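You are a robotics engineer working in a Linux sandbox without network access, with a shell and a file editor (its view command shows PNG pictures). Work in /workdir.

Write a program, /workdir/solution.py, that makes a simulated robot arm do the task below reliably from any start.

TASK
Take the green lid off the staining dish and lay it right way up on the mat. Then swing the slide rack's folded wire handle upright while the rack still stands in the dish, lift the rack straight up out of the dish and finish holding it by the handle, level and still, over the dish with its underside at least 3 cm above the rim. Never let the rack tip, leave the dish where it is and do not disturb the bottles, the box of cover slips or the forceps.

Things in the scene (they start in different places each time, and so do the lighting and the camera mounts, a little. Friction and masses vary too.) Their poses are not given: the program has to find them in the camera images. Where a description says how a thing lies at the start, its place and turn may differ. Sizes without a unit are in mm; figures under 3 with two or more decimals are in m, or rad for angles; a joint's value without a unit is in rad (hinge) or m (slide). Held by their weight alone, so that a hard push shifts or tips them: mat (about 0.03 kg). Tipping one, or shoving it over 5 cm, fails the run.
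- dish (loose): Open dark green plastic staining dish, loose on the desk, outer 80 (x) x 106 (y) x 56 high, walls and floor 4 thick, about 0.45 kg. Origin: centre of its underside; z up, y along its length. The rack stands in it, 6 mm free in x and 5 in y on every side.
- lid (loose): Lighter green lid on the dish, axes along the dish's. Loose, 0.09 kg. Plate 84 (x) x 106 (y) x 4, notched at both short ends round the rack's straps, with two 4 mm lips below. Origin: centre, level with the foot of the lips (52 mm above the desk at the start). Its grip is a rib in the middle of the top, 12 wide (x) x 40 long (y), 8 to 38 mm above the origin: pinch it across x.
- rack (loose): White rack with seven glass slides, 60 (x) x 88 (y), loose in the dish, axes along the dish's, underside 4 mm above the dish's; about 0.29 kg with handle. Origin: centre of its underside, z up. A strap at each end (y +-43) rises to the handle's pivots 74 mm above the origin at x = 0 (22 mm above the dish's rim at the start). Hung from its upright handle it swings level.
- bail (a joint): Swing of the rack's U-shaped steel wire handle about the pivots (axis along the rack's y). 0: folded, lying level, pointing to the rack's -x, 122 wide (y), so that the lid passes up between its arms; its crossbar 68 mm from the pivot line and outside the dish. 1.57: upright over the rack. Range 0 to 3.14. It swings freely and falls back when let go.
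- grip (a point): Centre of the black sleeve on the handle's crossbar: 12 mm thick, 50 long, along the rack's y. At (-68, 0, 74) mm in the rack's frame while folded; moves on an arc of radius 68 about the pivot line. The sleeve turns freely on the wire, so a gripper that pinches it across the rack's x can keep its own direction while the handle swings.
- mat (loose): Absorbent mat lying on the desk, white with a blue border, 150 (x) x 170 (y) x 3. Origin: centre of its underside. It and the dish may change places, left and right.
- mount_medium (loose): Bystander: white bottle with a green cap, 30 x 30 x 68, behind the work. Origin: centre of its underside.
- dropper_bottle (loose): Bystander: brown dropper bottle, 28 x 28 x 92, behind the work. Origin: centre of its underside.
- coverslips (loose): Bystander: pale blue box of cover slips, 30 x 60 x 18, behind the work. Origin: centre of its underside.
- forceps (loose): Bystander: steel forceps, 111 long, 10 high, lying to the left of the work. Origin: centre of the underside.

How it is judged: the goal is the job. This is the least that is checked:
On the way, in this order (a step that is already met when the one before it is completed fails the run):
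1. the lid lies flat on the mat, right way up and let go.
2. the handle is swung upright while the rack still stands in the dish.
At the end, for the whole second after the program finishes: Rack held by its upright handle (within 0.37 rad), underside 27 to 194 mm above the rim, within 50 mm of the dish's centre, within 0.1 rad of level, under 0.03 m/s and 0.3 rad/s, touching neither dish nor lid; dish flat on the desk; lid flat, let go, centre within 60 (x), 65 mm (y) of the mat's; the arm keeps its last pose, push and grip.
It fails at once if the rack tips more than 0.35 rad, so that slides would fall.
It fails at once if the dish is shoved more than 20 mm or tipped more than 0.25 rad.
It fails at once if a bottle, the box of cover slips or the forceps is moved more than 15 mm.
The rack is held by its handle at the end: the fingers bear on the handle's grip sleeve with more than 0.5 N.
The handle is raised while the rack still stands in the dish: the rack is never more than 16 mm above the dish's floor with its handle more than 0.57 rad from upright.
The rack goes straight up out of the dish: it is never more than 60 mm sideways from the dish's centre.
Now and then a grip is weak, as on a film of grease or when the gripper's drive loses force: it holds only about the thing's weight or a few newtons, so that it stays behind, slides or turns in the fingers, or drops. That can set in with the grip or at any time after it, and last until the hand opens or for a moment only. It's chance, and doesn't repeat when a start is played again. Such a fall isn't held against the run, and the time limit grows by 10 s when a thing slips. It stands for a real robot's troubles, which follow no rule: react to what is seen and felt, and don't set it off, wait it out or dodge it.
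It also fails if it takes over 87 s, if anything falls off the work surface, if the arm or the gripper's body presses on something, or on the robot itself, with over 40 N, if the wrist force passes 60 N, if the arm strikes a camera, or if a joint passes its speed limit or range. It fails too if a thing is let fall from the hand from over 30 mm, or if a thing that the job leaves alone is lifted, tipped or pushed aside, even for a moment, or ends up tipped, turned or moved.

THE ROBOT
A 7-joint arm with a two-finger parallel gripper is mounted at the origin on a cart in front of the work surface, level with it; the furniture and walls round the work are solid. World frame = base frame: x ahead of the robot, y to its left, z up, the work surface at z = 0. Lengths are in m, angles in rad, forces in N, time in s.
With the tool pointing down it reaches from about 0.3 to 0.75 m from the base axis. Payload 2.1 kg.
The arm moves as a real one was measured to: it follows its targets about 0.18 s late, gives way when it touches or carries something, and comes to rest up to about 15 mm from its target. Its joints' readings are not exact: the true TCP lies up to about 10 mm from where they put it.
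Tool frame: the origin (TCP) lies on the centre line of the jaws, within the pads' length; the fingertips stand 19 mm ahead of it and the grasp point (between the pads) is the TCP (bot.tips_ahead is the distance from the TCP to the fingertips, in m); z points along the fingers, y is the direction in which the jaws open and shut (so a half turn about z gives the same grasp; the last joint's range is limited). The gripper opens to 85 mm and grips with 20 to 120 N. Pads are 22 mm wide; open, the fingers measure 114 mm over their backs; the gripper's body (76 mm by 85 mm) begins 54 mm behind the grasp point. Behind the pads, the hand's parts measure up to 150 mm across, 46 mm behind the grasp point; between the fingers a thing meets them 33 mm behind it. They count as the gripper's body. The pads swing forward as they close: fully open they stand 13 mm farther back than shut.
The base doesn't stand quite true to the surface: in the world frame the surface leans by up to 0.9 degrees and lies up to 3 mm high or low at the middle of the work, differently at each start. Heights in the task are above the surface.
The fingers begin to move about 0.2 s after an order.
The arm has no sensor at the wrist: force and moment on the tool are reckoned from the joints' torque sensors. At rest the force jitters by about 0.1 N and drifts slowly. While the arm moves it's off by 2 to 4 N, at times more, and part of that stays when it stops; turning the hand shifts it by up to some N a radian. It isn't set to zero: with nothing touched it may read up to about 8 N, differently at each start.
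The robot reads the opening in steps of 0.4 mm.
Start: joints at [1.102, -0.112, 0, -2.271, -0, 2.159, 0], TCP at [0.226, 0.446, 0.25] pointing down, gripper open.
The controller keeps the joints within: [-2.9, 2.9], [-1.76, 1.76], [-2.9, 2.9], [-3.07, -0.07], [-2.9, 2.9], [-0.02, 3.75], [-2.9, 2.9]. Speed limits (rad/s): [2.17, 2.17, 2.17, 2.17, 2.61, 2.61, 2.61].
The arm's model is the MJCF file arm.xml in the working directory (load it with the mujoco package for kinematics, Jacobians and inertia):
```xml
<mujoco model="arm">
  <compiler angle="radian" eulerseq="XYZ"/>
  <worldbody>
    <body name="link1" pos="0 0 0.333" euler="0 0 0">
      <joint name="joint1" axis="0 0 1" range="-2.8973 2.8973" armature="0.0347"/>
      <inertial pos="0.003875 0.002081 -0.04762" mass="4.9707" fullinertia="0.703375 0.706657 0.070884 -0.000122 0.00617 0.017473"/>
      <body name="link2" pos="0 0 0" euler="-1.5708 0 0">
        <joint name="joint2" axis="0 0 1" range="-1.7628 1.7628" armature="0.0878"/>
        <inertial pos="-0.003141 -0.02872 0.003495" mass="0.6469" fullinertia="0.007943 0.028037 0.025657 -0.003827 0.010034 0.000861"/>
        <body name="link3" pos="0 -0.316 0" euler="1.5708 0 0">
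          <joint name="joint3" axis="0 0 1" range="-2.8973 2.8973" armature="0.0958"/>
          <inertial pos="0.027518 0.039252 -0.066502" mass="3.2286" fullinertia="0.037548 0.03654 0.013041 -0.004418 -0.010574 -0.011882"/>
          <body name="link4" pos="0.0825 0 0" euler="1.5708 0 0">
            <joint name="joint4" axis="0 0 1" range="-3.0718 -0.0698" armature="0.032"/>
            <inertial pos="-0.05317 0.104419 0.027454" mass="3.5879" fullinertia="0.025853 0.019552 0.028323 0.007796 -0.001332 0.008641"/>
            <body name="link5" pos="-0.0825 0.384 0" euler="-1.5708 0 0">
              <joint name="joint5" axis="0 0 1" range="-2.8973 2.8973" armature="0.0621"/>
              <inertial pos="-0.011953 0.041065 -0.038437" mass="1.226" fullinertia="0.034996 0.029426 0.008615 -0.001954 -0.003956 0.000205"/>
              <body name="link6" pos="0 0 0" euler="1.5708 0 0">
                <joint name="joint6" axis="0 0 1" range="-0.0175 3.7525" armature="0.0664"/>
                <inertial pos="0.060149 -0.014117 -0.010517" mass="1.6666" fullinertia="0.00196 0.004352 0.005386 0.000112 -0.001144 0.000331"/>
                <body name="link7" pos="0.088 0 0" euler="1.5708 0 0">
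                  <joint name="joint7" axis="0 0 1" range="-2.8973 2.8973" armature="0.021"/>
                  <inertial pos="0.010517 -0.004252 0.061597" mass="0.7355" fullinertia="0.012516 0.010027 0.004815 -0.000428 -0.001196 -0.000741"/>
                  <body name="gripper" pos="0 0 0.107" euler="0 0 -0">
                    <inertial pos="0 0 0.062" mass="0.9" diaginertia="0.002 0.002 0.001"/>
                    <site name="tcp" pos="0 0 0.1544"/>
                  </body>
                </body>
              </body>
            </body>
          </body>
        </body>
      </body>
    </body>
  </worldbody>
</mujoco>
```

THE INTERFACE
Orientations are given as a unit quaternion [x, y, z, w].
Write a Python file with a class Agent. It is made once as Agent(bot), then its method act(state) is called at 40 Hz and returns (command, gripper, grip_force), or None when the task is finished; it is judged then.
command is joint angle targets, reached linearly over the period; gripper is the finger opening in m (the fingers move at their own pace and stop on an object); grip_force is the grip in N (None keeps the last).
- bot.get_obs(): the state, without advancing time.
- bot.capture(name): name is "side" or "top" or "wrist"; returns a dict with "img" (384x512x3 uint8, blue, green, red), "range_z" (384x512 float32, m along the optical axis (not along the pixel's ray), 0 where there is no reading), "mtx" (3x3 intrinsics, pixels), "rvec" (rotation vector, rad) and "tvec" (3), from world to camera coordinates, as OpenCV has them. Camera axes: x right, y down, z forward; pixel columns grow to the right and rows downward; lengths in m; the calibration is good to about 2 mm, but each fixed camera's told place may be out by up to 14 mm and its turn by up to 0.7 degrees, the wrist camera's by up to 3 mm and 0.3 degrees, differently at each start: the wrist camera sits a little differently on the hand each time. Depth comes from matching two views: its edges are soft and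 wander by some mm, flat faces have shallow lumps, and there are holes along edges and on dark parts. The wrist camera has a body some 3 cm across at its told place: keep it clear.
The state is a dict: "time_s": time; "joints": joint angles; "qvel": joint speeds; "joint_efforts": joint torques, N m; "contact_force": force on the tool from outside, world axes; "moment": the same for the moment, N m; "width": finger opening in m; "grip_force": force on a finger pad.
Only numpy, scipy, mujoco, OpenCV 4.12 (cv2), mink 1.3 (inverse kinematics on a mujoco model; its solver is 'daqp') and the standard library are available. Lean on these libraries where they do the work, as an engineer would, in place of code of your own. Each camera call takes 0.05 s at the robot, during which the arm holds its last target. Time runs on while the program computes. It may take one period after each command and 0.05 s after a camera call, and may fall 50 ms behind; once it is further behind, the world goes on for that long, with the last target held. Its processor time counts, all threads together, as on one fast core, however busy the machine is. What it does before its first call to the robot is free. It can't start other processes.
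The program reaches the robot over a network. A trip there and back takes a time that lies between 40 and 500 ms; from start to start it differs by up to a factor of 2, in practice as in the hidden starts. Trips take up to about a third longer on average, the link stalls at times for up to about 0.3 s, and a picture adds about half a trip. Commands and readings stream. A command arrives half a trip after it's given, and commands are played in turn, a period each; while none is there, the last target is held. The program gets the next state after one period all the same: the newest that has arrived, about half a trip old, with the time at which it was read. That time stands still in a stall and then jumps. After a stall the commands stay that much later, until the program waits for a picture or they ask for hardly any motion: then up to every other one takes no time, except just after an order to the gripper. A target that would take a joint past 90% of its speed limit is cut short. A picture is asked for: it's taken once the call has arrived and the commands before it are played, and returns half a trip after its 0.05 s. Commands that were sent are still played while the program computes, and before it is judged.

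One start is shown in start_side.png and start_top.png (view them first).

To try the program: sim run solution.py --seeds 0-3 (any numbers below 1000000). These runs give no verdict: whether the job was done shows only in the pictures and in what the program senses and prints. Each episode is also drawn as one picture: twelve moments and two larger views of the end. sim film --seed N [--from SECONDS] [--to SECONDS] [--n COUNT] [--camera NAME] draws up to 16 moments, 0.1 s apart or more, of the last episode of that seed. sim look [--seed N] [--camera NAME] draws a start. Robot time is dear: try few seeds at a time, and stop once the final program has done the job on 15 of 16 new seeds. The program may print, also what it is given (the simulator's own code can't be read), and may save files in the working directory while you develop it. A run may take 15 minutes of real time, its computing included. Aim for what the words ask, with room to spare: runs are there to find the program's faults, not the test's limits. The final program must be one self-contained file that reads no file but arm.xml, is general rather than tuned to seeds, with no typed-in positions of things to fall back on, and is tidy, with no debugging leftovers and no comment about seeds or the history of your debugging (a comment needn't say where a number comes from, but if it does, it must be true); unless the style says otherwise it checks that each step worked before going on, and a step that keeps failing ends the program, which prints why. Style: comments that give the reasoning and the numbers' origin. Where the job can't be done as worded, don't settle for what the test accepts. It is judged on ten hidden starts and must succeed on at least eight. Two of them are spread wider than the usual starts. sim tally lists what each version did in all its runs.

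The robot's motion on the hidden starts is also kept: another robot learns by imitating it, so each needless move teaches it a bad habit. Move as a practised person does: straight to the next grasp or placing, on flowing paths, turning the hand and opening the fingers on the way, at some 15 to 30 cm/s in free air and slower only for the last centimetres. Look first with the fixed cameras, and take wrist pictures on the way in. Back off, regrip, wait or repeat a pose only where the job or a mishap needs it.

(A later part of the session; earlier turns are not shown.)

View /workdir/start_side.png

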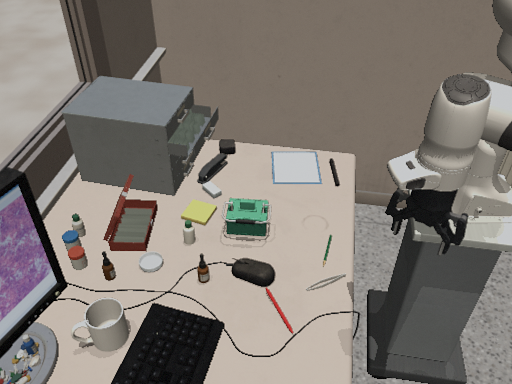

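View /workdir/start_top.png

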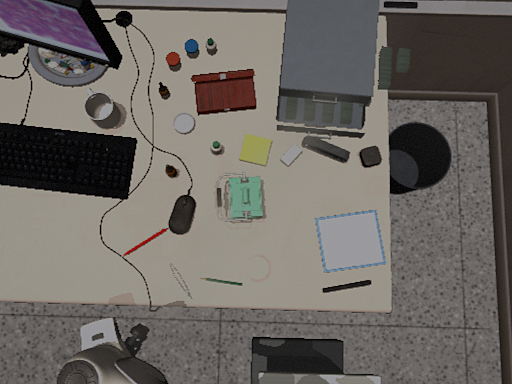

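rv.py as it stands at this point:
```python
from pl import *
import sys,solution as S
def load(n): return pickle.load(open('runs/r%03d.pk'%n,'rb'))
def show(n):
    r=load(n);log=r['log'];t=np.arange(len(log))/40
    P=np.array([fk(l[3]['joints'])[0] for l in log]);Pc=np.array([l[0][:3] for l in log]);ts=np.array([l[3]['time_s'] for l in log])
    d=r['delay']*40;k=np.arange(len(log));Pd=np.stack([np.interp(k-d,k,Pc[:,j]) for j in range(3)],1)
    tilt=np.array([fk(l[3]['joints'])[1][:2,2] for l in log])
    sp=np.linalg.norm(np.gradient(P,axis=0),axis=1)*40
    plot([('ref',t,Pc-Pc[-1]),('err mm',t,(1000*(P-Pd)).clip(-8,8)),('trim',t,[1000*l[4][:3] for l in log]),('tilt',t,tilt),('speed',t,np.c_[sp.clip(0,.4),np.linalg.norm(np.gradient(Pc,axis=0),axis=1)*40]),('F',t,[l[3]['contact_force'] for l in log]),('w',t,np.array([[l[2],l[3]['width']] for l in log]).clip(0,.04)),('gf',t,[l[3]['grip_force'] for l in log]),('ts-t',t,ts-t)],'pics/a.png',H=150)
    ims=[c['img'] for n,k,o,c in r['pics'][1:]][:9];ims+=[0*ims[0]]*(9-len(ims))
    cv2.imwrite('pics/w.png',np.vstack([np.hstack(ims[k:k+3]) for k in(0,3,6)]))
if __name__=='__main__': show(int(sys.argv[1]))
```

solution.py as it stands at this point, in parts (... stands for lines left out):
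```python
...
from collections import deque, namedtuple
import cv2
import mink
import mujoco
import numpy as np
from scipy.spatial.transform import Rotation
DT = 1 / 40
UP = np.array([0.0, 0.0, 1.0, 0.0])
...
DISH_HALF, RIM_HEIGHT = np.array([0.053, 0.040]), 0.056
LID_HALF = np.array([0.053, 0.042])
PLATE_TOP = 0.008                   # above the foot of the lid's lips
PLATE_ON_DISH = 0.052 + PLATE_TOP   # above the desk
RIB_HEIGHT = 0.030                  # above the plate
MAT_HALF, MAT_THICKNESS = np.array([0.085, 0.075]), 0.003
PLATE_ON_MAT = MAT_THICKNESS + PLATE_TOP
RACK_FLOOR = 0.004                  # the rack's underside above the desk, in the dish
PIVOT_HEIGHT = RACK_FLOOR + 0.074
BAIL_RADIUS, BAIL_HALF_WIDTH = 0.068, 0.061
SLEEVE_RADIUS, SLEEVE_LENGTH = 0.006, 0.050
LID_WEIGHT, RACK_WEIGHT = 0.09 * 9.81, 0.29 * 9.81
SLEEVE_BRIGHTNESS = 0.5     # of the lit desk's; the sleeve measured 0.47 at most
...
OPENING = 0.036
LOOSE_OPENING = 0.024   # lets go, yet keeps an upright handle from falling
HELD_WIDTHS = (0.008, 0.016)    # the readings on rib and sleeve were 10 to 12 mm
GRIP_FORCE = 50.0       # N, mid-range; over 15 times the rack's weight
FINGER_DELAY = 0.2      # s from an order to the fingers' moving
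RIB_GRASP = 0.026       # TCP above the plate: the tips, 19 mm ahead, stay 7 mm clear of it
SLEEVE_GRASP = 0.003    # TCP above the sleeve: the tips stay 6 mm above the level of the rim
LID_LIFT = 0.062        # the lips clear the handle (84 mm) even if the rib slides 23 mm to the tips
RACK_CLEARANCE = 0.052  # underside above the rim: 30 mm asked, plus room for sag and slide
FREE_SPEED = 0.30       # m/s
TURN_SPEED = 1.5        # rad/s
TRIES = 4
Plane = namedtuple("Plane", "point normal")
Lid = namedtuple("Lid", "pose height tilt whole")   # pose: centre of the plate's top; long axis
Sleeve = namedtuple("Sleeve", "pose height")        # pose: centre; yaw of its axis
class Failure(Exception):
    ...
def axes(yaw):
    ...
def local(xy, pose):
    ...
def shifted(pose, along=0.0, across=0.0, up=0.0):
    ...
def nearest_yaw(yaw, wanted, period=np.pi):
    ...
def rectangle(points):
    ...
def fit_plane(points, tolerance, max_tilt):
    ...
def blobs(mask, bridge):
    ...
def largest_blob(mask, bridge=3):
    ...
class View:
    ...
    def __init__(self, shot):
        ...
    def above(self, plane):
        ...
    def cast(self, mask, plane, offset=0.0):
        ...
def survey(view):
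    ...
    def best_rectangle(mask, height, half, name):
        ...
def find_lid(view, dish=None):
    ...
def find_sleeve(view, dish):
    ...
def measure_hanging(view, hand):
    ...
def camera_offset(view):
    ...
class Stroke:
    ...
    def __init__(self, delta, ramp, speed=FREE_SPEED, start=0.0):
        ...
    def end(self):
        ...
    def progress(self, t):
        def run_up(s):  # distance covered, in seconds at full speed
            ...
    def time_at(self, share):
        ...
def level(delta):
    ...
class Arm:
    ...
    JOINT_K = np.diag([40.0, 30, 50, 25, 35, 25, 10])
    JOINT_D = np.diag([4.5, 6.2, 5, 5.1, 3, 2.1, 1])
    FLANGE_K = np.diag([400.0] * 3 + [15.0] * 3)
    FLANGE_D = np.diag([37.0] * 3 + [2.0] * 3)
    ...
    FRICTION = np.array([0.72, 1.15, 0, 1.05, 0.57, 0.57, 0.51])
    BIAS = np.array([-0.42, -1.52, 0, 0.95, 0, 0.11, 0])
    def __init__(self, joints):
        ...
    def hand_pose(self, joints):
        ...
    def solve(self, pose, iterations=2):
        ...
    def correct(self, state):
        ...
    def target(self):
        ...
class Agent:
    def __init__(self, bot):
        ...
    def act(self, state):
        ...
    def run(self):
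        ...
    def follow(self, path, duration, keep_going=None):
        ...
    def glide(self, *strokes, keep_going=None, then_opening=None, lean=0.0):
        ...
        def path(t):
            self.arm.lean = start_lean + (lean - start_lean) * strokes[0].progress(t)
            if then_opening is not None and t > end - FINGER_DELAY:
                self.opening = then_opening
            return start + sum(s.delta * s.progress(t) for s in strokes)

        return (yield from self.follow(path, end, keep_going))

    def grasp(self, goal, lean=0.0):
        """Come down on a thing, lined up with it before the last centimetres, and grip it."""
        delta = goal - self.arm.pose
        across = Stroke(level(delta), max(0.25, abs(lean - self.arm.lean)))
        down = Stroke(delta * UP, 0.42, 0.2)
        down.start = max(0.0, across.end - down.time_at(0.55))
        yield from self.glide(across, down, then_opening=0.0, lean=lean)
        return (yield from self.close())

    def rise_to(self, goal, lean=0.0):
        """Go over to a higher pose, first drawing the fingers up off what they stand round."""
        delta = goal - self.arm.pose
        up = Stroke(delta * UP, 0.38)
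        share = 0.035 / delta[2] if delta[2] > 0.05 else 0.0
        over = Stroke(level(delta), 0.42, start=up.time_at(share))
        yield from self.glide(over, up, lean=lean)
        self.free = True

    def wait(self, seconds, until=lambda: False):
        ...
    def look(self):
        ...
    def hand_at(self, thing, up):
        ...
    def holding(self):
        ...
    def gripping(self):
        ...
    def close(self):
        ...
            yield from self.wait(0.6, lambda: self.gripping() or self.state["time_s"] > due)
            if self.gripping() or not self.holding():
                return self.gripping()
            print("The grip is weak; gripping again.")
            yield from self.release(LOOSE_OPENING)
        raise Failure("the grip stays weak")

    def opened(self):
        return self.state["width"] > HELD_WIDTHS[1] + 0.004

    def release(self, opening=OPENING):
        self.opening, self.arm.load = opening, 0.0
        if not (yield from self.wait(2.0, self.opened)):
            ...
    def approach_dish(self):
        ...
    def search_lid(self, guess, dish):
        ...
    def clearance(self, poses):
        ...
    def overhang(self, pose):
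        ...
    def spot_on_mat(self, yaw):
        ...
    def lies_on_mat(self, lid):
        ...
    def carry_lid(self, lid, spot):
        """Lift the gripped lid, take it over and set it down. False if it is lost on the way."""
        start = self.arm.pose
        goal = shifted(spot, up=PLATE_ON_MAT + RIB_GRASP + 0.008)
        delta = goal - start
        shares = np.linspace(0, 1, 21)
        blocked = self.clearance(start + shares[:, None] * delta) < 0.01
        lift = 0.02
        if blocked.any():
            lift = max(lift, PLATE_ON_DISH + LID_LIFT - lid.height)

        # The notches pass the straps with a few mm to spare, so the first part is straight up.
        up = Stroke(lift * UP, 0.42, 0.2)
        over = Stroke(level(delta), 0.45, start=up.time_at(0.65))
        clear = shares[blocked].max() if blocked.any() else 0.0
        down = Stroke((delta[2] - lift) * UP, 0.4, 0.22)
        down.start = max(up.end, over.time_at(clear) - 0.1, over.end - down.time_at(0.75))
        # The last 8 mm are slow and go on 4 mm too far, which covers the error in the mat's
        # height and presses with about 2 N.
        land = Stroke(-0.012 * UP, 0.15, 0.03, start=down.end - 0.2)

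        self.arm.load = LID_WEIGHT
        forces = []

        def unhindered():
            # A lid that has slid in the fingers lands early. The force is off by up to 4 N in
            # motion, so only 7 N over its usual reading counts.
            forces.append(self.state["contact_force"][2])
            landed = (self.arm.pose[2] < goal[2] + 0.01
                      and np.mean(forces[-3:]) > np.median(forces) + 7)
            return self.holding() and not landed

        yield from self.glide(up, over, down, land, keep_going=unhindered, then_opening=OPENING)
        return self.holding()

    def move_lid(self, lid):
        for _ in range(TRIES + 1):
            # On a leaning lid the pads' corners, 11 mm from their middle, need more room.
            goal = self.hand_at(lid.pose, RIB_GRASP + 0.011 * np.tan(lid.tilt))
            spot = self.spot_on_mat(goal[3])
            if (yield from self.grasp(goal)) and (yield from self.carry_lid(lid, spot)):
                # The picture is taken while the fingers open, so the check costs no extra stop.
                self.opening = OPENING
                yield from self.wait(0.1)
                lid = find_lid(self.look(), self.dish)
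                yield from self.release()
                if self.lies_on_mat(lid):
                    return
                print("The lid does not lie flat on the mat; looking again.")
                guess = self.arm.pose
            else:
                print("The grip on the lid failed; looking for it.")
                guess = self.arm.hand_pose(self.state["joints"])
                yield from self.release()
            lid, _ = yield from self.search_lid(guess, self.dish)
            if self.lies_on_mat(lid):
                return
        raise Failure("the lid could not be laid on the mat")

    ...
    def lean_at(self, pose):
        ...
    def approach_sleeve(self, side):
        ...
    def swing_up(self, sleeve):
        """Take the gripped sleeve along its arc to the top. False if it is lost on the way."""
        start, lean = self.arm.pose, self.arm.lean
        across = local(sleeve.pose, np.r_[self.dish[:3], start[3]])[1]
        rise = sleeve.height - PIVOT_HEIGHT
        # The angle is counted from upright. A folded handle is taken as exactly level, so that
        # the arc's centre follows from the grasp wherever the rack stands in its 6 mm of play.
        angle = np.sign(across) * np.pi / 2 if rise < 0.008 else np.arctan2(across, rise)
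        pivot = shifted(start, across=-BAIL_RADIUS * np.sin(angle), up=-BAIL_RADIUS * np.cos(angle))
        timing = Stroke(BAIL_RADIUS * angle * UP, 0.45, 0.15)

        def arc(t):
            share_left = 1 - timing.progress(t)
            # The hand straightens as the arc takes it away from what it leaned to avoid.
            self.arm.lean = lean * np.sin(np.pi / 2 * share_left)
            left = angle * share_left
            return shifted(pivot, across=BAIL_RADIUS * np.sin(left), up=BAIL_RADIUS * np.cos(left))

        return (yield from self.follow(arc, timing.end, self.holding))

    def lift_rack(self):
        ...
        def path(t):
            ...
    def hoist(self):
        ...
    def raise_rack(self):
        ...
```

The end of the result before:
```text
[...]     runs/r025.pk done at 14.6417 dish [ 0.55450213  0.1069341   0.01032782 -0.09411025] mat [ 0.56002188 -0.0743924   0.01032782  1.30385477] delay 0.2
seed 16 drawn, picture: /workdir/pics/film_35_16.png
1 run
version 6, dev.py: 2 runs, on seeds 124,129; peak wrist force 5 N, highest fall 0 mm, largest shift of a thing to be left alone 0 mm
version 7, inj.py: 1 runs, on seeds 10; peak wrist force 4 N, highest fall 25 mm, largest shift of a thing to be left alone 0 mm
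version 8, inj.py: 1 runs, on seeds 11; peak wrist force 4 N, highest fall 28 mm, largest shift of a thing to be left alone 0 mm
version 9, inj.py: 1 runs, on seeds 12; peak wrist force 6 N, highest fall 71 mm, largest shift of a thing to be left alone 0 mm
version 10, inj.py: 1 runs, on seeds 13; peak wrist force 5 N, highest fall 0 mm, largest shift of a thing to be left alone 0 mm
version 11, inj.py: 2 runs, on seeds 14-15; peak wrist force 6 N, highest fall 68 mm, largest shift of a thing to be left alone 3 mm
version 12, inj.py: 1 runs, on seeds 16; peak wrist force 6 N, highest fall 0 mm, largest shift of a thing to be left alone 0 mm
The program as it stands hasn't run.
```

```bash
cd /workdir; python - <<'E'
from rv import *
rows=[]
for n in(19,20,21):
    r=load(n);c=r['pics'][2][3];v=S.View(c)
    h=cv2.applyColorMap(np.clip(v.height/.14*255,0,255).astype('u1'),cv2.COLORMAP_JET)*v.valid[...,None]
    rows.append(cv2.resize(np.vstack([c['img'][40:300,120:400],h[40:300,120:400]]),None,fx=2,fy=2))
cv2.imwrite('pics/w.png',np.hstack(rows))
E
sim film --seed 10 --from 4 --to 6 --n 8;sim film --seed 11 --from 4.5 --to 6.5 --n 8
```

View /workdir/pics/w.png

```text
picture: /workdir/pics/part_2_10.png
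picture: /workdir/pics/part_3_11.png
```

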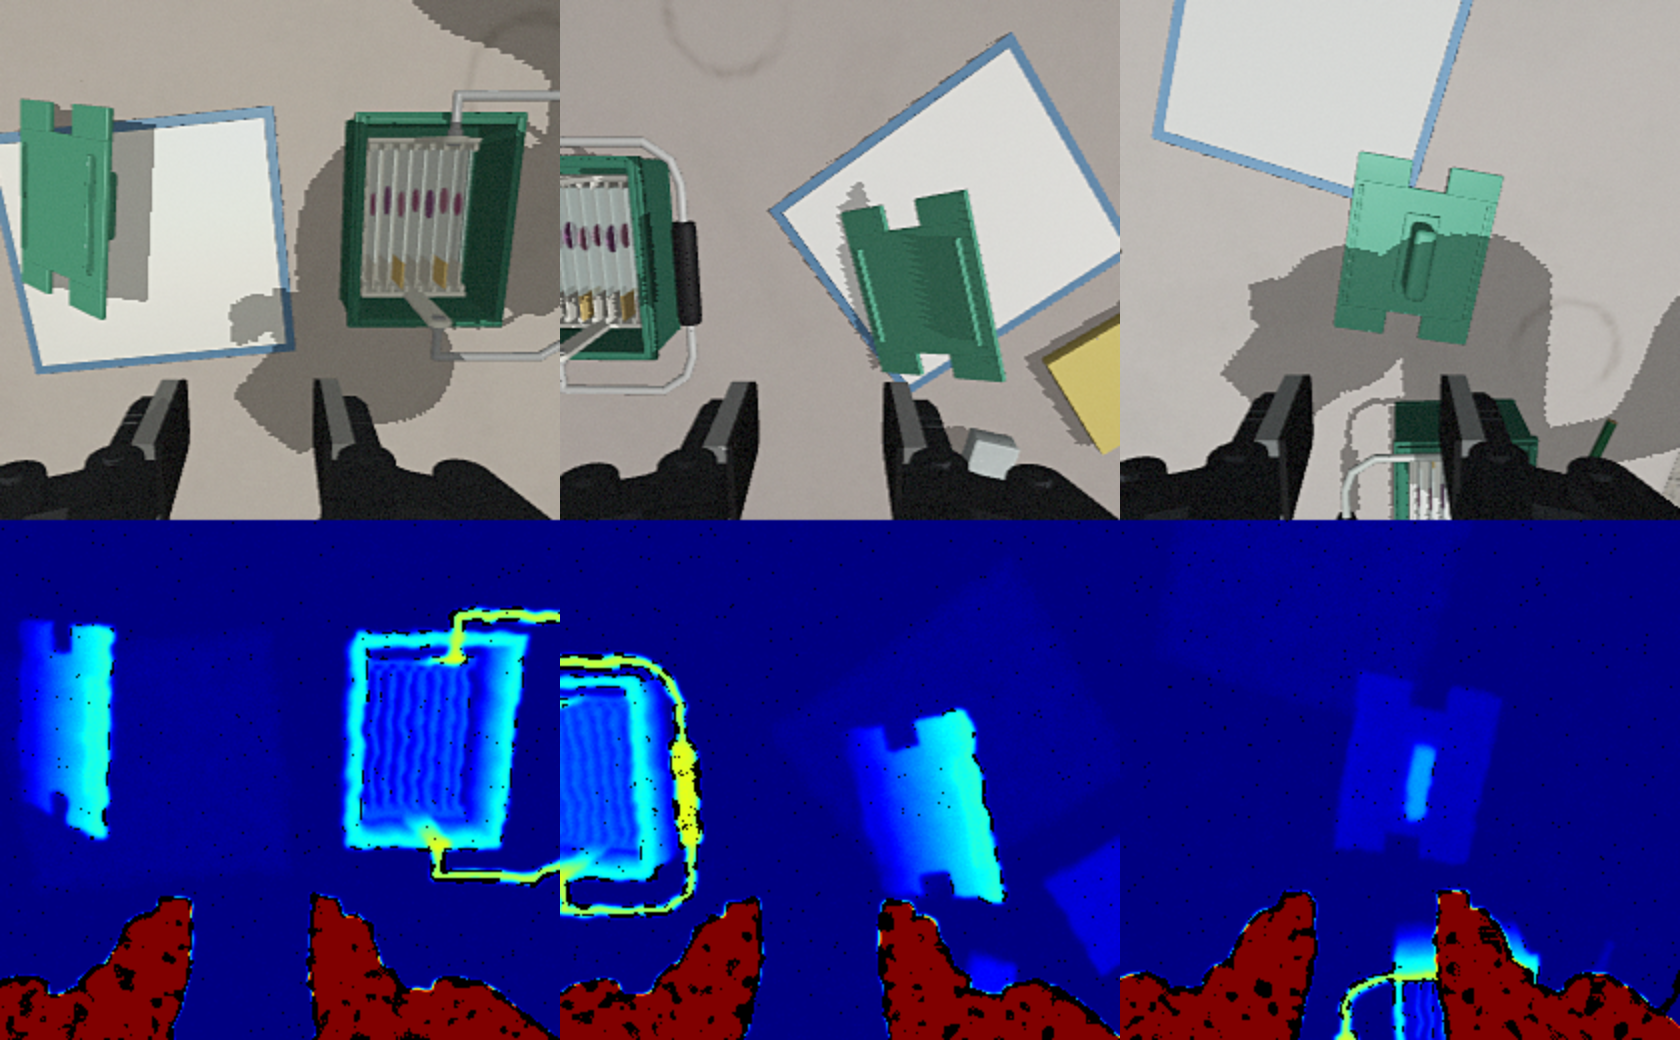

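```bash
cd /workdir; python - <<'E'
from rv import *
for n in(1,2,6,16):
    r=load(n);L=r['log'];g=np.array([l[3]['grip_force'] for l in L]);k=np.argmax(g>30);z0=fk(L[k][3]['joints'])[0][2]
    print(n,[(round(g[i]),round(1000*(fk(L[i][3]['joints'])[0][2]-z0))) for i in range(k,k+30,2)])
s=open('solution.py').read()
def rep(a,b):
    global s
    assert s.count(a)==1,a
    s=s.replace(a,b)
a=s.index("    def grasp(self");b=s.index("    def rise_to(")
s=s[:a]+'''    def descend_to(self, goal, lean=0.0, **options):
        """Come down on a pose, lined up with it before the last centimetres."""
        delta = goal - self.arm.pose
        across = Stroke(level(delta), max(0.25, abs(lean - self.arm.lean)))
        down = Stroke(delta * UP, 0.42, 0.2)
        down.start = max(0.0, across.end - down.time_at(0.55))
        yield from self.glide(across, down, lean=lean, **options)

'''+s[b:]
rep('''    def opened(self):''','''    def grasp(self, goal, lean=0.0):
        yield from self.descend_to(goal, lean, then_opening=0.0)
        return (yield from self.close())

    def opened(self):''')
a=s.index("        self.arm.load = LID_WEIGHT");b=s.index("    def move_lid")
s=s[:a]+'''        self.arm.load = LID_WEIGHT
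        forces, turn_back = [], False

        def keep_going():
            nonlocal turn_back
            # A lid dropped over the dish's edge lands upside down, so a weak grip is not taken
            # sideways. Once the lid is under way, the mat is the nearest safe place.
            turn_back = not self.gripping() and np.linalg.norm((self.arm.pose - start)[:2]) < 0.005
            # A lid that has slid in the fingers lands early. The force is off by up to 4 N in
            # motion, so only 7 N over its usual reading counts.
            forces.append(self.state["contact_force"][2])
            landed = (self.arm.pose[2] < goal[2] + 0.01
                      and np.mean(forces[-3:]) > np.median(forces) + 7)
            return self.holding() and not turn_back and not landed

        yield from self.glide(up, over, down, land, keep_going=keep_going, then_opening=OPENING)
        if turn_back:
            # The readings are a trip old: let them catch up, to know if there is a lid to put back.
            if not (yield from self.wait(self.arm.delay, lambda: not self.holding())):
                yield from self.descend_to(start, keep_going=self.holding)
            return False
        return self.holding()

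'''+s[b:]
rep("False if it is lost on the way.\"\"\"\n        start = self.arm.pose\n        goal","False if the grip fails.\"\"\"\n        start = self.arm.pose\n        goal")
open('solution.py','w').write(s)
E
mk(){ (cat solution.py wrap.txt inj.txt | sed "s/if PH=='lid' else/if 0 else/"; echo "BURST=0;PH='$1';AT=$2;FAKE=$3") > inj.py; sim run inj.py --seeds $4 | grep -v '^  printed'; }
mk lid 0.02 1 17; sim film --seed 17 --from 4 --to 9 --n 12 --camera wrist; sed -n '/^class Agent/,$p' solution.py; awk 'length>100' solution.py
```

```text
1 [(50, 0), (49, 0), (50, 0), (50, 0), (50, 0), (10, 1), (3, 2), (3, 4), (2, 8), (2, 14), (1, 22), (0, 30), (0, 40), (0, 48), (0, 53)]
2 [(50, 0), (50, 0), (50, 0), (50, 0), (50, 0), (24, 0), (6, 0), (5, 0), (5, 2), (4, 4), (4, 10), (2, 17), (0, 24), (0, 32), (0, 41)]
6 [(49, 0), (49, 0), (49, 0), (49, 0), (50, 0), (16, 0), (5, 0), (4, 0), (3, 1), (3, 4), (3, 7), (3, 12), (1, 22), (0, 29), (0, 36)]
16 [(49, 0), (49, 0), (49, 0), (50, 0), (50, 0), (7, 0), (3, 0), (3, 1), (3, 3), (3, 6), (3, 12), (1, 19), (0, 27), (0, 35), (0, 43)]
seed 17: ran (18.07 s)
  peaks (forces smoothed over 0.04 s; joint_speed as a share of its limit): {'wrist_N': 4.69, 'joint_speed': 0.29}
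    INJECT lid 0.02 1 3.675
    The grip on the lid failed; looking for it.
    Done: the rack hangs 50 mm above the rim.
    runs/r026.pk done at 16.725 dish [0.54200035 0.20389339 0.00856386 1.27585563] mat [ 0.57183415 -0.03669011  0.00856386  1.63451355] delay 0.2
seed 17 drawn, picture: /workdir/pics/film_36_17.png
1 run
picture: /workdir/pics/part_4_17.png
class Agent:
    def __init__(self, bot):
        self.bot = bot
        self.state = bot.get_obs()
        self.arm = Arm(self.state["joints"])
        self.opening = self.state["width"]
        self.free = True            # nothing but air, or a thing that hangs, resists the hand
        self.offset = 0.0           # see camera_offset
        self.normal = UP[:3]        # of the desk, in the last wrist picture
        self.dish = self.mat = self.tall = self.side = None
        self.job = self.run()

    def act(self, state):
        self.state = state
        try:
            next(self.job)
        except StopIteration:
            return None
        except Failure as failure:
            print(f"Stopped at {self.state['time_s']:.1f} s: {failure}.")
            return None
        if self.free:
            self.arm.correct(self.state)
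        return self.arm.target(), self.opening, GRIP_FORCE

    def run(self):
        self.dish, self.mat, self.tall = survey(View(self.bot.capture("top")))
        # The first picture takes 0.05 s less than the delay seen in the logged moves.
        self.arm.delay = self.bot.get_obs()["time_s"] - self.state["time_s"] + 0.05
        lid = yield from self.approach_dish()
        yield from self.move_lid(lid)
        yield from self.raise_rack()

    # ---- moves

    def follow(self, path, duration, keep_going=None):
        """Play path(t). If keep_going() fails on the way, brake and return False."""
        for step in range(1, int(np.ceil(duration / DT)) + 1):
            if keep_going and not keep_going():
                velocity = self.arm.path[-1] - self.arm.path[-2]
                for share in (1 + np.cos(np.linspace(0, np.pi, 9)[1:])) / 2:
                    self.arm.pose = self.arm.pose + velocity * share
                    yield
                return False
            self.arm.pose = path(step * DT)
            yield
        return True

    def glide(self, *strokes, keep_going=None, then_opening=None, lean=0.0):
        """Play overlapping strokes, changing the lean in step with the first.

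        `then_opening` is ordered early, so that the fingers start to move on arrival.
        """
        start, start_lean, end = self.arm.pose, self.arm.lean, max(s.end for s in strokes)

        def path(t):
            self.arm.lean = start_lean + (lean - start_lean) * strokes[0].progress(t)
            if then_opening is not None and t > end - FINGER_DELAY:
                self.opening = then_opening
            return start + sum(s.delta * s.progress(t) for s in strokes)

        return (yield from self.follow(path, end, keep_going))

    def descend_to(self, goal, lean=0.0, **options):
        """Come down on a pose, lined up with it before the last centimetres."""
        delta = goal - self.arm.pose
        across = Stroke(level(delta), max(0.25, abs(lean - self.arm.lean)))
        down = Stroke(delta * UP, 0.42, 0.2)
        down.start = max(0.0, across.end - down.time_at(0.55))
        yield from self.glide(across, down, lean=lean, **options)

    def rise_to(self, goal, lean=0.0):
        """Go over to a higher pose, first drawing the fingers up off what they stand round."""
        delta = goal - self.arm.pose
        up = Stroke(delta * UP, 0.38)
        share = 0.035 / delta[2] if delta[2] > 0.05 else 0.0
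        over = Stroke(level(delta), 0.42, start=up.time_at(share))
        yield from self.glide(over, up, lean=lean)
        self.free = True

    def wait(self, seconds, until=lambda: False):
        for _ in range(round(seconds / DT)):
            if until():
                return True
            yield
        return until()

    def look(self):
        view = View(self.bot.capture("wrist"))
        self.state = self.bot.get_obs()
        # The arm stood still during the call, so the path's recent past is its present pose.
        self.arm.path.extend([self.arm.pose] * self.arm.path.maxlen)
        self.normal = view.desk.normal
        return view

    def hand_at(self, thing, up):
        """The hand's pose for a thing seen by the wrist camera, by the shorter turn."""
        pose = np.r_[thing[:3], nearest_yaw(thing[3], self.arm.pose[3])]
        # The hand really leans about 0.02 rad more than the joints say, and the pictures lean
        # with it: a move straight down goes along the desk's normal as they show it.
        pose[:2] += self.normal[:2] * (self.arm.pose[2] - thing[2] - up)
        # The hand points down, so its y is the opposite of `across`.
        return shifted(pose, across=self.offset, up=up)

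    # ---- grip

    def holding(self):
        return HELD_WIDTHS[0] < self.state["width"] < HELD_WIDTHS[1]

    def gripping(self):
        return self.holding() and self.state["grip_force"] > 0.3 * GRIP_FORCE

    def close(self):
        """Shut the fingers. False if they find nothing; a weak grip is opened and made again."""
        for _ in range(TRIES):
            self.free, self.opening = False, 0.0
            # Closing takes 0.4 s from the order; the rest allows for the link and a stall.
            yield from self.wait(0.8 + self.arm.delay, lambda: self.state["width"] < HELD_WIDTHS[1])
            # The last 4 mm and the rise of the force take under 0.1 s of the robot's time.
            due = self.state["time_s"] + 0.15
            yield from self.wait(0.6, lambda: self.gripping() or self.state["time_s"] > due)
            if self.gripping() or not self.holding():
                return self.gripping()
            print("The grip is weak; gripping again.")
            yield from self.release(LOOSE_OPENING)
        raise Failure("the grip stays weak")

    def grasp(self, goal, lean=0.0):
        yield from self.descend_to(goal, lean, then_opening=0.0)
        return (yield from self.close())

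    def opened(self):
        return self.state["width"] > HELD_WIDTHS[1] + 0.004

    def release(self, opening=OPENING):
        self.opening, self.arm.load = opening, 0.0
        if not (yield from self.wait(2.0, self.opened)):
            raise Failure("the fingers do not open")

    # ---- lid

    def approach_dish(self):
        """Fly to the closed dish, measure it and return its lid."""
        # Of the two equal grasps take the one that turns the last joint less.
        rough = self.dish.copy()
        rough[3] = nearest_yaw(rough[3], np.arctan2(rough[1], rough[0]))
        # From 0.16 m the tips are 50 mm over the rib. The camera is behind the fingers, so
        # 15 mm of overshoot keeps them from hiding the lid's far end.
        self.opening = OPENING
        yield from self.glide(Stroke(shifted(rough, along=0.015, up=0.16) - self.arm.pose, 0.55))
        view = self.look()
        self.offset = camera_offset(view)
        lid = find_lid(view)
        if lid is None or abs(lid.height - PLATE_ON_DISH) > 0.006:
            lid, view = yield from self.search_lid(rough, None)

        self.dish = np.r_[lid.pose[:2], lid.pose[2] - lid.height, nearest_yaw(lid.pose[3], rough[3])]
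        # The top camera's error is nearly the same at the mat as at the dish.
        error = self.dish[:2] - rough[:2]
        self.mat[:2] += error
        self.tall[:, :2] += error
        self.mat[2] = self.dish[2]

        sleeve = find_sleeve(view, self.dish)
        if sleeve is not None:
            self.side = np.sign(local(sleeve.pose, self.dish)[1])
        return lid

    def search_lid(self, guess, dish):
        """Look for the lid from higher up, near a guess, until it shows whole."""
        pose, lid = np.r_[guess[:2], 0.21, self.arm.pose[3]], None
        for _ in range(TRIES):
            yield from self.rise_to(shifted(pose, along=0.02))
            view = self.look()
            lid = find_lid(view, dish)
            if lid is None:
                pose = pose + 0.05 * UP
                continue
            # A leaning lid looks shorter from above, so it never counts as whole.
            if (lid.whole or lid.tilt > 0.15) and np.linalg.norm(lid.pose[:2] - pose[:2]) < 0.07:
                break
            pose = self.hand_at(lid.pose, 0.15)
        if lid is None:
            raise Failure("the lid is nowhere to be seen with its rib upwards")
        return lid, view

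    def clearance(self, poses):
        """Level gap between the carried lid, with the fingers' links, and anything tall."""
        reach = BAIL_RADIUS + SLEEVE_RADIUS
        low = -reach if self.side in (None, -1) else -DISH_HALF[1]
        high = reach if self.side in (None, 1) else DISH_HALF[1]
        grid = np.stack(np.meshgrid(np.linspace(-1, 1, 9) * (BAIL_HALF_WIDTH + 0.002),
                                    np.linspace(low, high, 9)), axis=-1).reshape(-1, 2)
        near = np.linalg.norm(self.tall[:, :2] - self.mat[:2], axis=1) < 0.16
        things = np.vstack([self.dish[:2] + grid @ axes(self.dish[3]), self.tall[near][::3, :2]])
        # At the handle's height the links stand out beyond the plate; 15 mm is allowed for them.
        half = LID_HALF + [0.0, 0.015]
        return np.array([(np.abs(local(things, pose)) - half).max(axis=1).min() for pose in poses])

    def overhang(self, pose):
        """How far the lid's worst corner would stick out over the mat's edge (negative: inside)."""
        corners = LID_HALF * np.array([[1, 1], [1, -1], [-1, 1], [-1, -1]])
        return (np.abs(local(pose[:2] + corners @ axes(pose[3]), self.mat)) - MAT_HALF).max()

    def spot_on_mat(self, yaw):
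        """The middle of the mat, or as near as keeps 20 mm from the dish and the bystanders."""
        steps = np.linspace(-0.03, 0.03, 9)
        spots = np.array([np.r_[shifted(self.mat, a, b)[:3], yaw] for a in steps for b in steps])
        cost = (3 * np.maximum(0.02 - self.clearance(spots), 0)
                + 2 * np.maximum([self.overhang(spot) + 0.005 for spot in spots], 0)
                + np.linalg.norm(spots[:, :2] - self.mat[:2], axis=1))
        return spots[cost.argmin()]

    def lies_on_mat(self, lid):
        # In a close picture the mat may pass for the desk, hence 6 mm of tolerance in height.
        return (lid is not None and lid.tilt < 0.06 and abs(lid.height - PLATE_ON_MAT) < 0.006
                and self.overhang(lid.pose) < 0.012)

    def carry_lid(self, lid, spot):
        """Lift the gripped lid, take it over and set it down. False if the grip fails."""
        start = self.arm.pose
        goal = shifted(spot, up=PLATE_ON_MAT + RIB_GRASP + 0.008)
        delta = goal - start
        shares = np.linspace(0, 1, 21)
        blocked = self.clearance(start + shares[:, None] * delta) < 0.01
        lift = 0.02
        if blocked.any():
            lift = max(lift, PLATE_ON_DISH + LID_LIFT - lid.height)

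        # The notches pass the straps with a few mm to spare, so the first part is straight up.
        up = Stroke(lift * UP, 0.42, 0.2)
        over = Stroke(level(delta), 0.45, start=up.time_at(0.65))
        clear = shares[blocked].max() if blocked.any() else 0.0
        down = Stroke((delta[2] - lift) * UP, 0.4, 0.22)
        down.start = max(up.end, over.time_at(clear) - 0.1, over.end - down.time_at(0.75))
        # The last 8 mm are slow and go on 4 mm too far, which covers the error in the mat's
        # height and presses with about 2 N.
        land = Stroke(-0.012 * UP, 0.15, 0.03, start=down.end - 0.2)

        self.arm.load = LID_WEIGHT
        forces, turn_back = [], False

        def keep_going():
            nonlocal turn_back
            # A lid dropped over the dish's edge lands upside down, so a weak grip is not taken
            # sideways. Once the lid is under way, the mat is the nearest safe place.
            turn_back = not self.gripping() and np.linalg.norm((self.arm.pose - start)[:2]) < 0.005
            # A lid that has slid in the fingers lands early. The force is off by up to 4 N in
            # motion, so only 7 N over its usual reading counts.
            forces.append(self.state["contact_force"][2])
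            landed = (self.arm.pose[2] < goal[2] + 0.01
                      and np.mean(forces[-3:]) > np.median(forces) + 7)
            return self.holding() and not turn_back and not landed

        yield from self.glide(up, over, down, land, keep_going=keep_going, then_opening=OPENING)
        if turn_back:
            # The readings are a trip old: let them catch up, to know if there is a lid to put back.
            if not (yield from self.wait(self.arm.delay, lambda: not self.holding())):
                yield from self.descend_to(start, keep_going=self.holding)
            return False
        return self.holding()

    def move_lid(self, lid):
        for _ in range(TRIES + 1):
            # On a leaning lid the pads' corners, 11 mm from their middle, need more room.
            goal = self.hand_at(lid.pose, RIB_GRASP + 0.011 * np.tan(lid.tilt))
            spot = self.spot_on_mat(goal[3])
            if (yield from self.grasp(goal)) and (yield from self.carry_lid(lid, spot)):
                # The picture is taken while the fingers open, so the check costs no extra stop.
                self.opening = OPENING
                yield from self.wait(0.1)
                lid = find_lid(self.look(), self.dish)
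                yield from self.release()
                if self.lies_on_mat(lid):
                    return
                print("The lid does not lie flat on the mat; looking again.")
                guess = self.arm.pose
            else:
                print("The grip on the lid failed; looking for it.")
                guess = self.arm.hand_pose(self.state["joints"])
                yield from self.release()
            lid, _ = yield from self.search_lid(guess, self.dish)
            if self.lies_on_mat(lid):
                return
        raise Failure("the lid could not be laid on the mat")

    # ---- rack

    def lean_at(self, pose):
        """The least lean that keeps the fingers' links off anything tall beside a pose."""
        # The links stand 75 mm to each side, 46 mm behind the TCP, so only things over 0.1 m
        # high can meet them at the handle. The top camera's soft edges call for 10 mm more.
        along, across = local(self.tall[self.tall[:, 2] > 0.1], pose).T
        across = across[np.abs(along) < 0.035]
        if across.size == 0:
            return 0.0
        nearest = across[np.abs(across).argmin()]
        # Up to 0.5 rad the inner finger stays clear of the dish's wall.
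        leans = np.linspace(0.0, 0.5, 11)
        too_wide = 0.075 * np.cos(leans) - 0.046 * np.sin(leans) + 0.010 > abs(nearest)
        return np.sign(nearest) * leans[min(too_wide.sum(), len(leans) - 1)]

    def approach_sleeve(self, side):
        """Go to the handle and return its sleeve. With `side` None, look from over the dish."""
        for attempt in range(TRIES):
            if side is None:
                # High enough for the tips to clear an upright handle (0.152 m).
                pose = shifted(self.dish, along=0.015, up=0.2 + 0.02 * attempt)
            else:
                pose = shifted(self.dish, along=0.012, across=side * BAIL_RADIUS, up=0.14)
            pose[3] = nearest_yaw(pose[3], self.arm.pose[3])
            yield from self.rise_to(pose, self.lean_at(pose))
            sleeve = find_sleeve(self.look(), self.dish)
            if sleeve is not None:
                return sleeve
            side = None
        raise Failure("the handle's sleeve is nowhere to be seen")

    def swing_up(self, sleeve):
        """Take the gripped sleeve along its arc to the top. False if it is lost on the way."""
        start, lean = self.arm.pose, self.arm.lean
        across = local(sleeve.pose, np.r_[self.dish[:3], start[3]])[1]
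        rise = sleeve.height - PIVOT_HEIGHT
        # The angle is counted from upright. A folded handle is taken as exactly level, so that
        # the arc's centre follows from the grasp wherever the rack stands in its 6 mm of play.
        angle = np.sign(across) * np.pi / 2 if rise < 0.008 else np.arctan2(across, rise)
        pivot = shifted(start, across=-BAIL_RADIUS * np.sin(angle), up=-BAIL_RADIUS * np.cos(angle))
        timing = Stroke(BAIL_RADIUS * angle * UP, 0.45, 0.15)

        def arc(t):
            share_left = 1 - timing.progress(t)
            # The hand straightens as the arc takes it away from what it leaned to avoid.
            self.arm.lean = lean * np.sin(np.pi / 2 * share_left)
            left = angle * share_left
            return shifted(pivot, across=BAIL_RADIUS * np.sin(left), up=BAIL_RADIUS * np.cos(left))

        return (yield from self.follow(arc, timing.end, self.holding))

    def lift_rack(self):
        """Lift straight up. True if the rack then hangs clear in a firm grip."""
        start = self.arm.pose
        stroke = Stroke((RIM_HEIGHT - RACK_FLOOR + RACK_CLEARANCE) * UP, 0.55, 0.15)

        def path(t):
            self.arm.load = RACK_WEIGHT * min(1.0, t / 0.3)
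            return start + stroke.delta * stroke.progress(t)

        if not (yield from self.follow(path, stroke.end, self.gripping)):
            return False
        yield from self.wait(0.15)      # the arm's last creep
        view = self.look()
        hanging = measure_hanging(view, self.arm.hand_pose(self.state["joints"]))
        if hanging is None or not self.gripping():
            return False
        # A slippery grip shows only in the picture. A firm one has the sleeve within about
        # 2 mm of where it was aimed, so 6 mm means that it is sliding.
        sleeve_depth, clearance = hanging
        if sleeve_depth > SLEEVE_GRASP + 0.006 or clearance < 0.035:
            return False
        print(f"Done: the rack hangs {clearance * 1000:.0f} mm above the rim.")
        return True

    def hoist(self):
        """Lift the rack by its upright handle, renewing a weak grip. False if the sleeve is lost."""
        standing = self.arm.pose
        for _ in range(TRIES):
            if self.gripping() and (yield from self.lift_rack()):
                return True
            if not self.holding():
                return False
            print("The grip on the handle is weak; gripping again with the rack in the dish.")
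            back = standing - self.arm.pose
            if back[2] < -0.001 and not (
                    yield from self.glide(Stroke(back, 0.45, 0.15), keep_going=self.holding)):
                return False
            yield from self.release(LOOSE_OPENING)
            yield from self.close()
        raise Failure("the grip on the handle stays weak")

    def raise_rack(self):
        side = self.side
        for _ in range(TRIES):
            sleeve = yield from self.approach_sleeve(side)
            goal = self.hand_at(sleeve.pose, SLEEVE_GRASP)
            # The dish's yaw is measured better than the short sleeve's, unless the rack has turned.
            dish_yaw = nearest_yaw(self.dish[3], goal[3])
            if abs(dish_yaw - goal[3]) < 0.07:
                goal[3] = dish_yaw
            if ((yield from self.grasp(goal, self.lean_at(goal)))
                    and (yield from self.swing_up(sleeve)) and (yield from self.hoist())):
                return
            print("The grip on the handle failed; looking for it.")
            yield from self.release()
            side = None
        raise Failure("the rack could not be lifted by its handle")
            return (r - self.ramp / np.pi * np.sin(np.pi * r / self.ramp)) / 2 + np.maximum(s - self.ramp, 0.0)
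        self.lean = 0.0                 # rad about the heading; positive takes the wrist to the right
        self.dish = np.r_[lid.pose[:2], lid.pose[2] - lid.height, nearest_yaw(lid.pose[3], rough[3])]
        """Lift the rack by its upright handle, renewing a weak grip. False if the sleeve is lost."""
```

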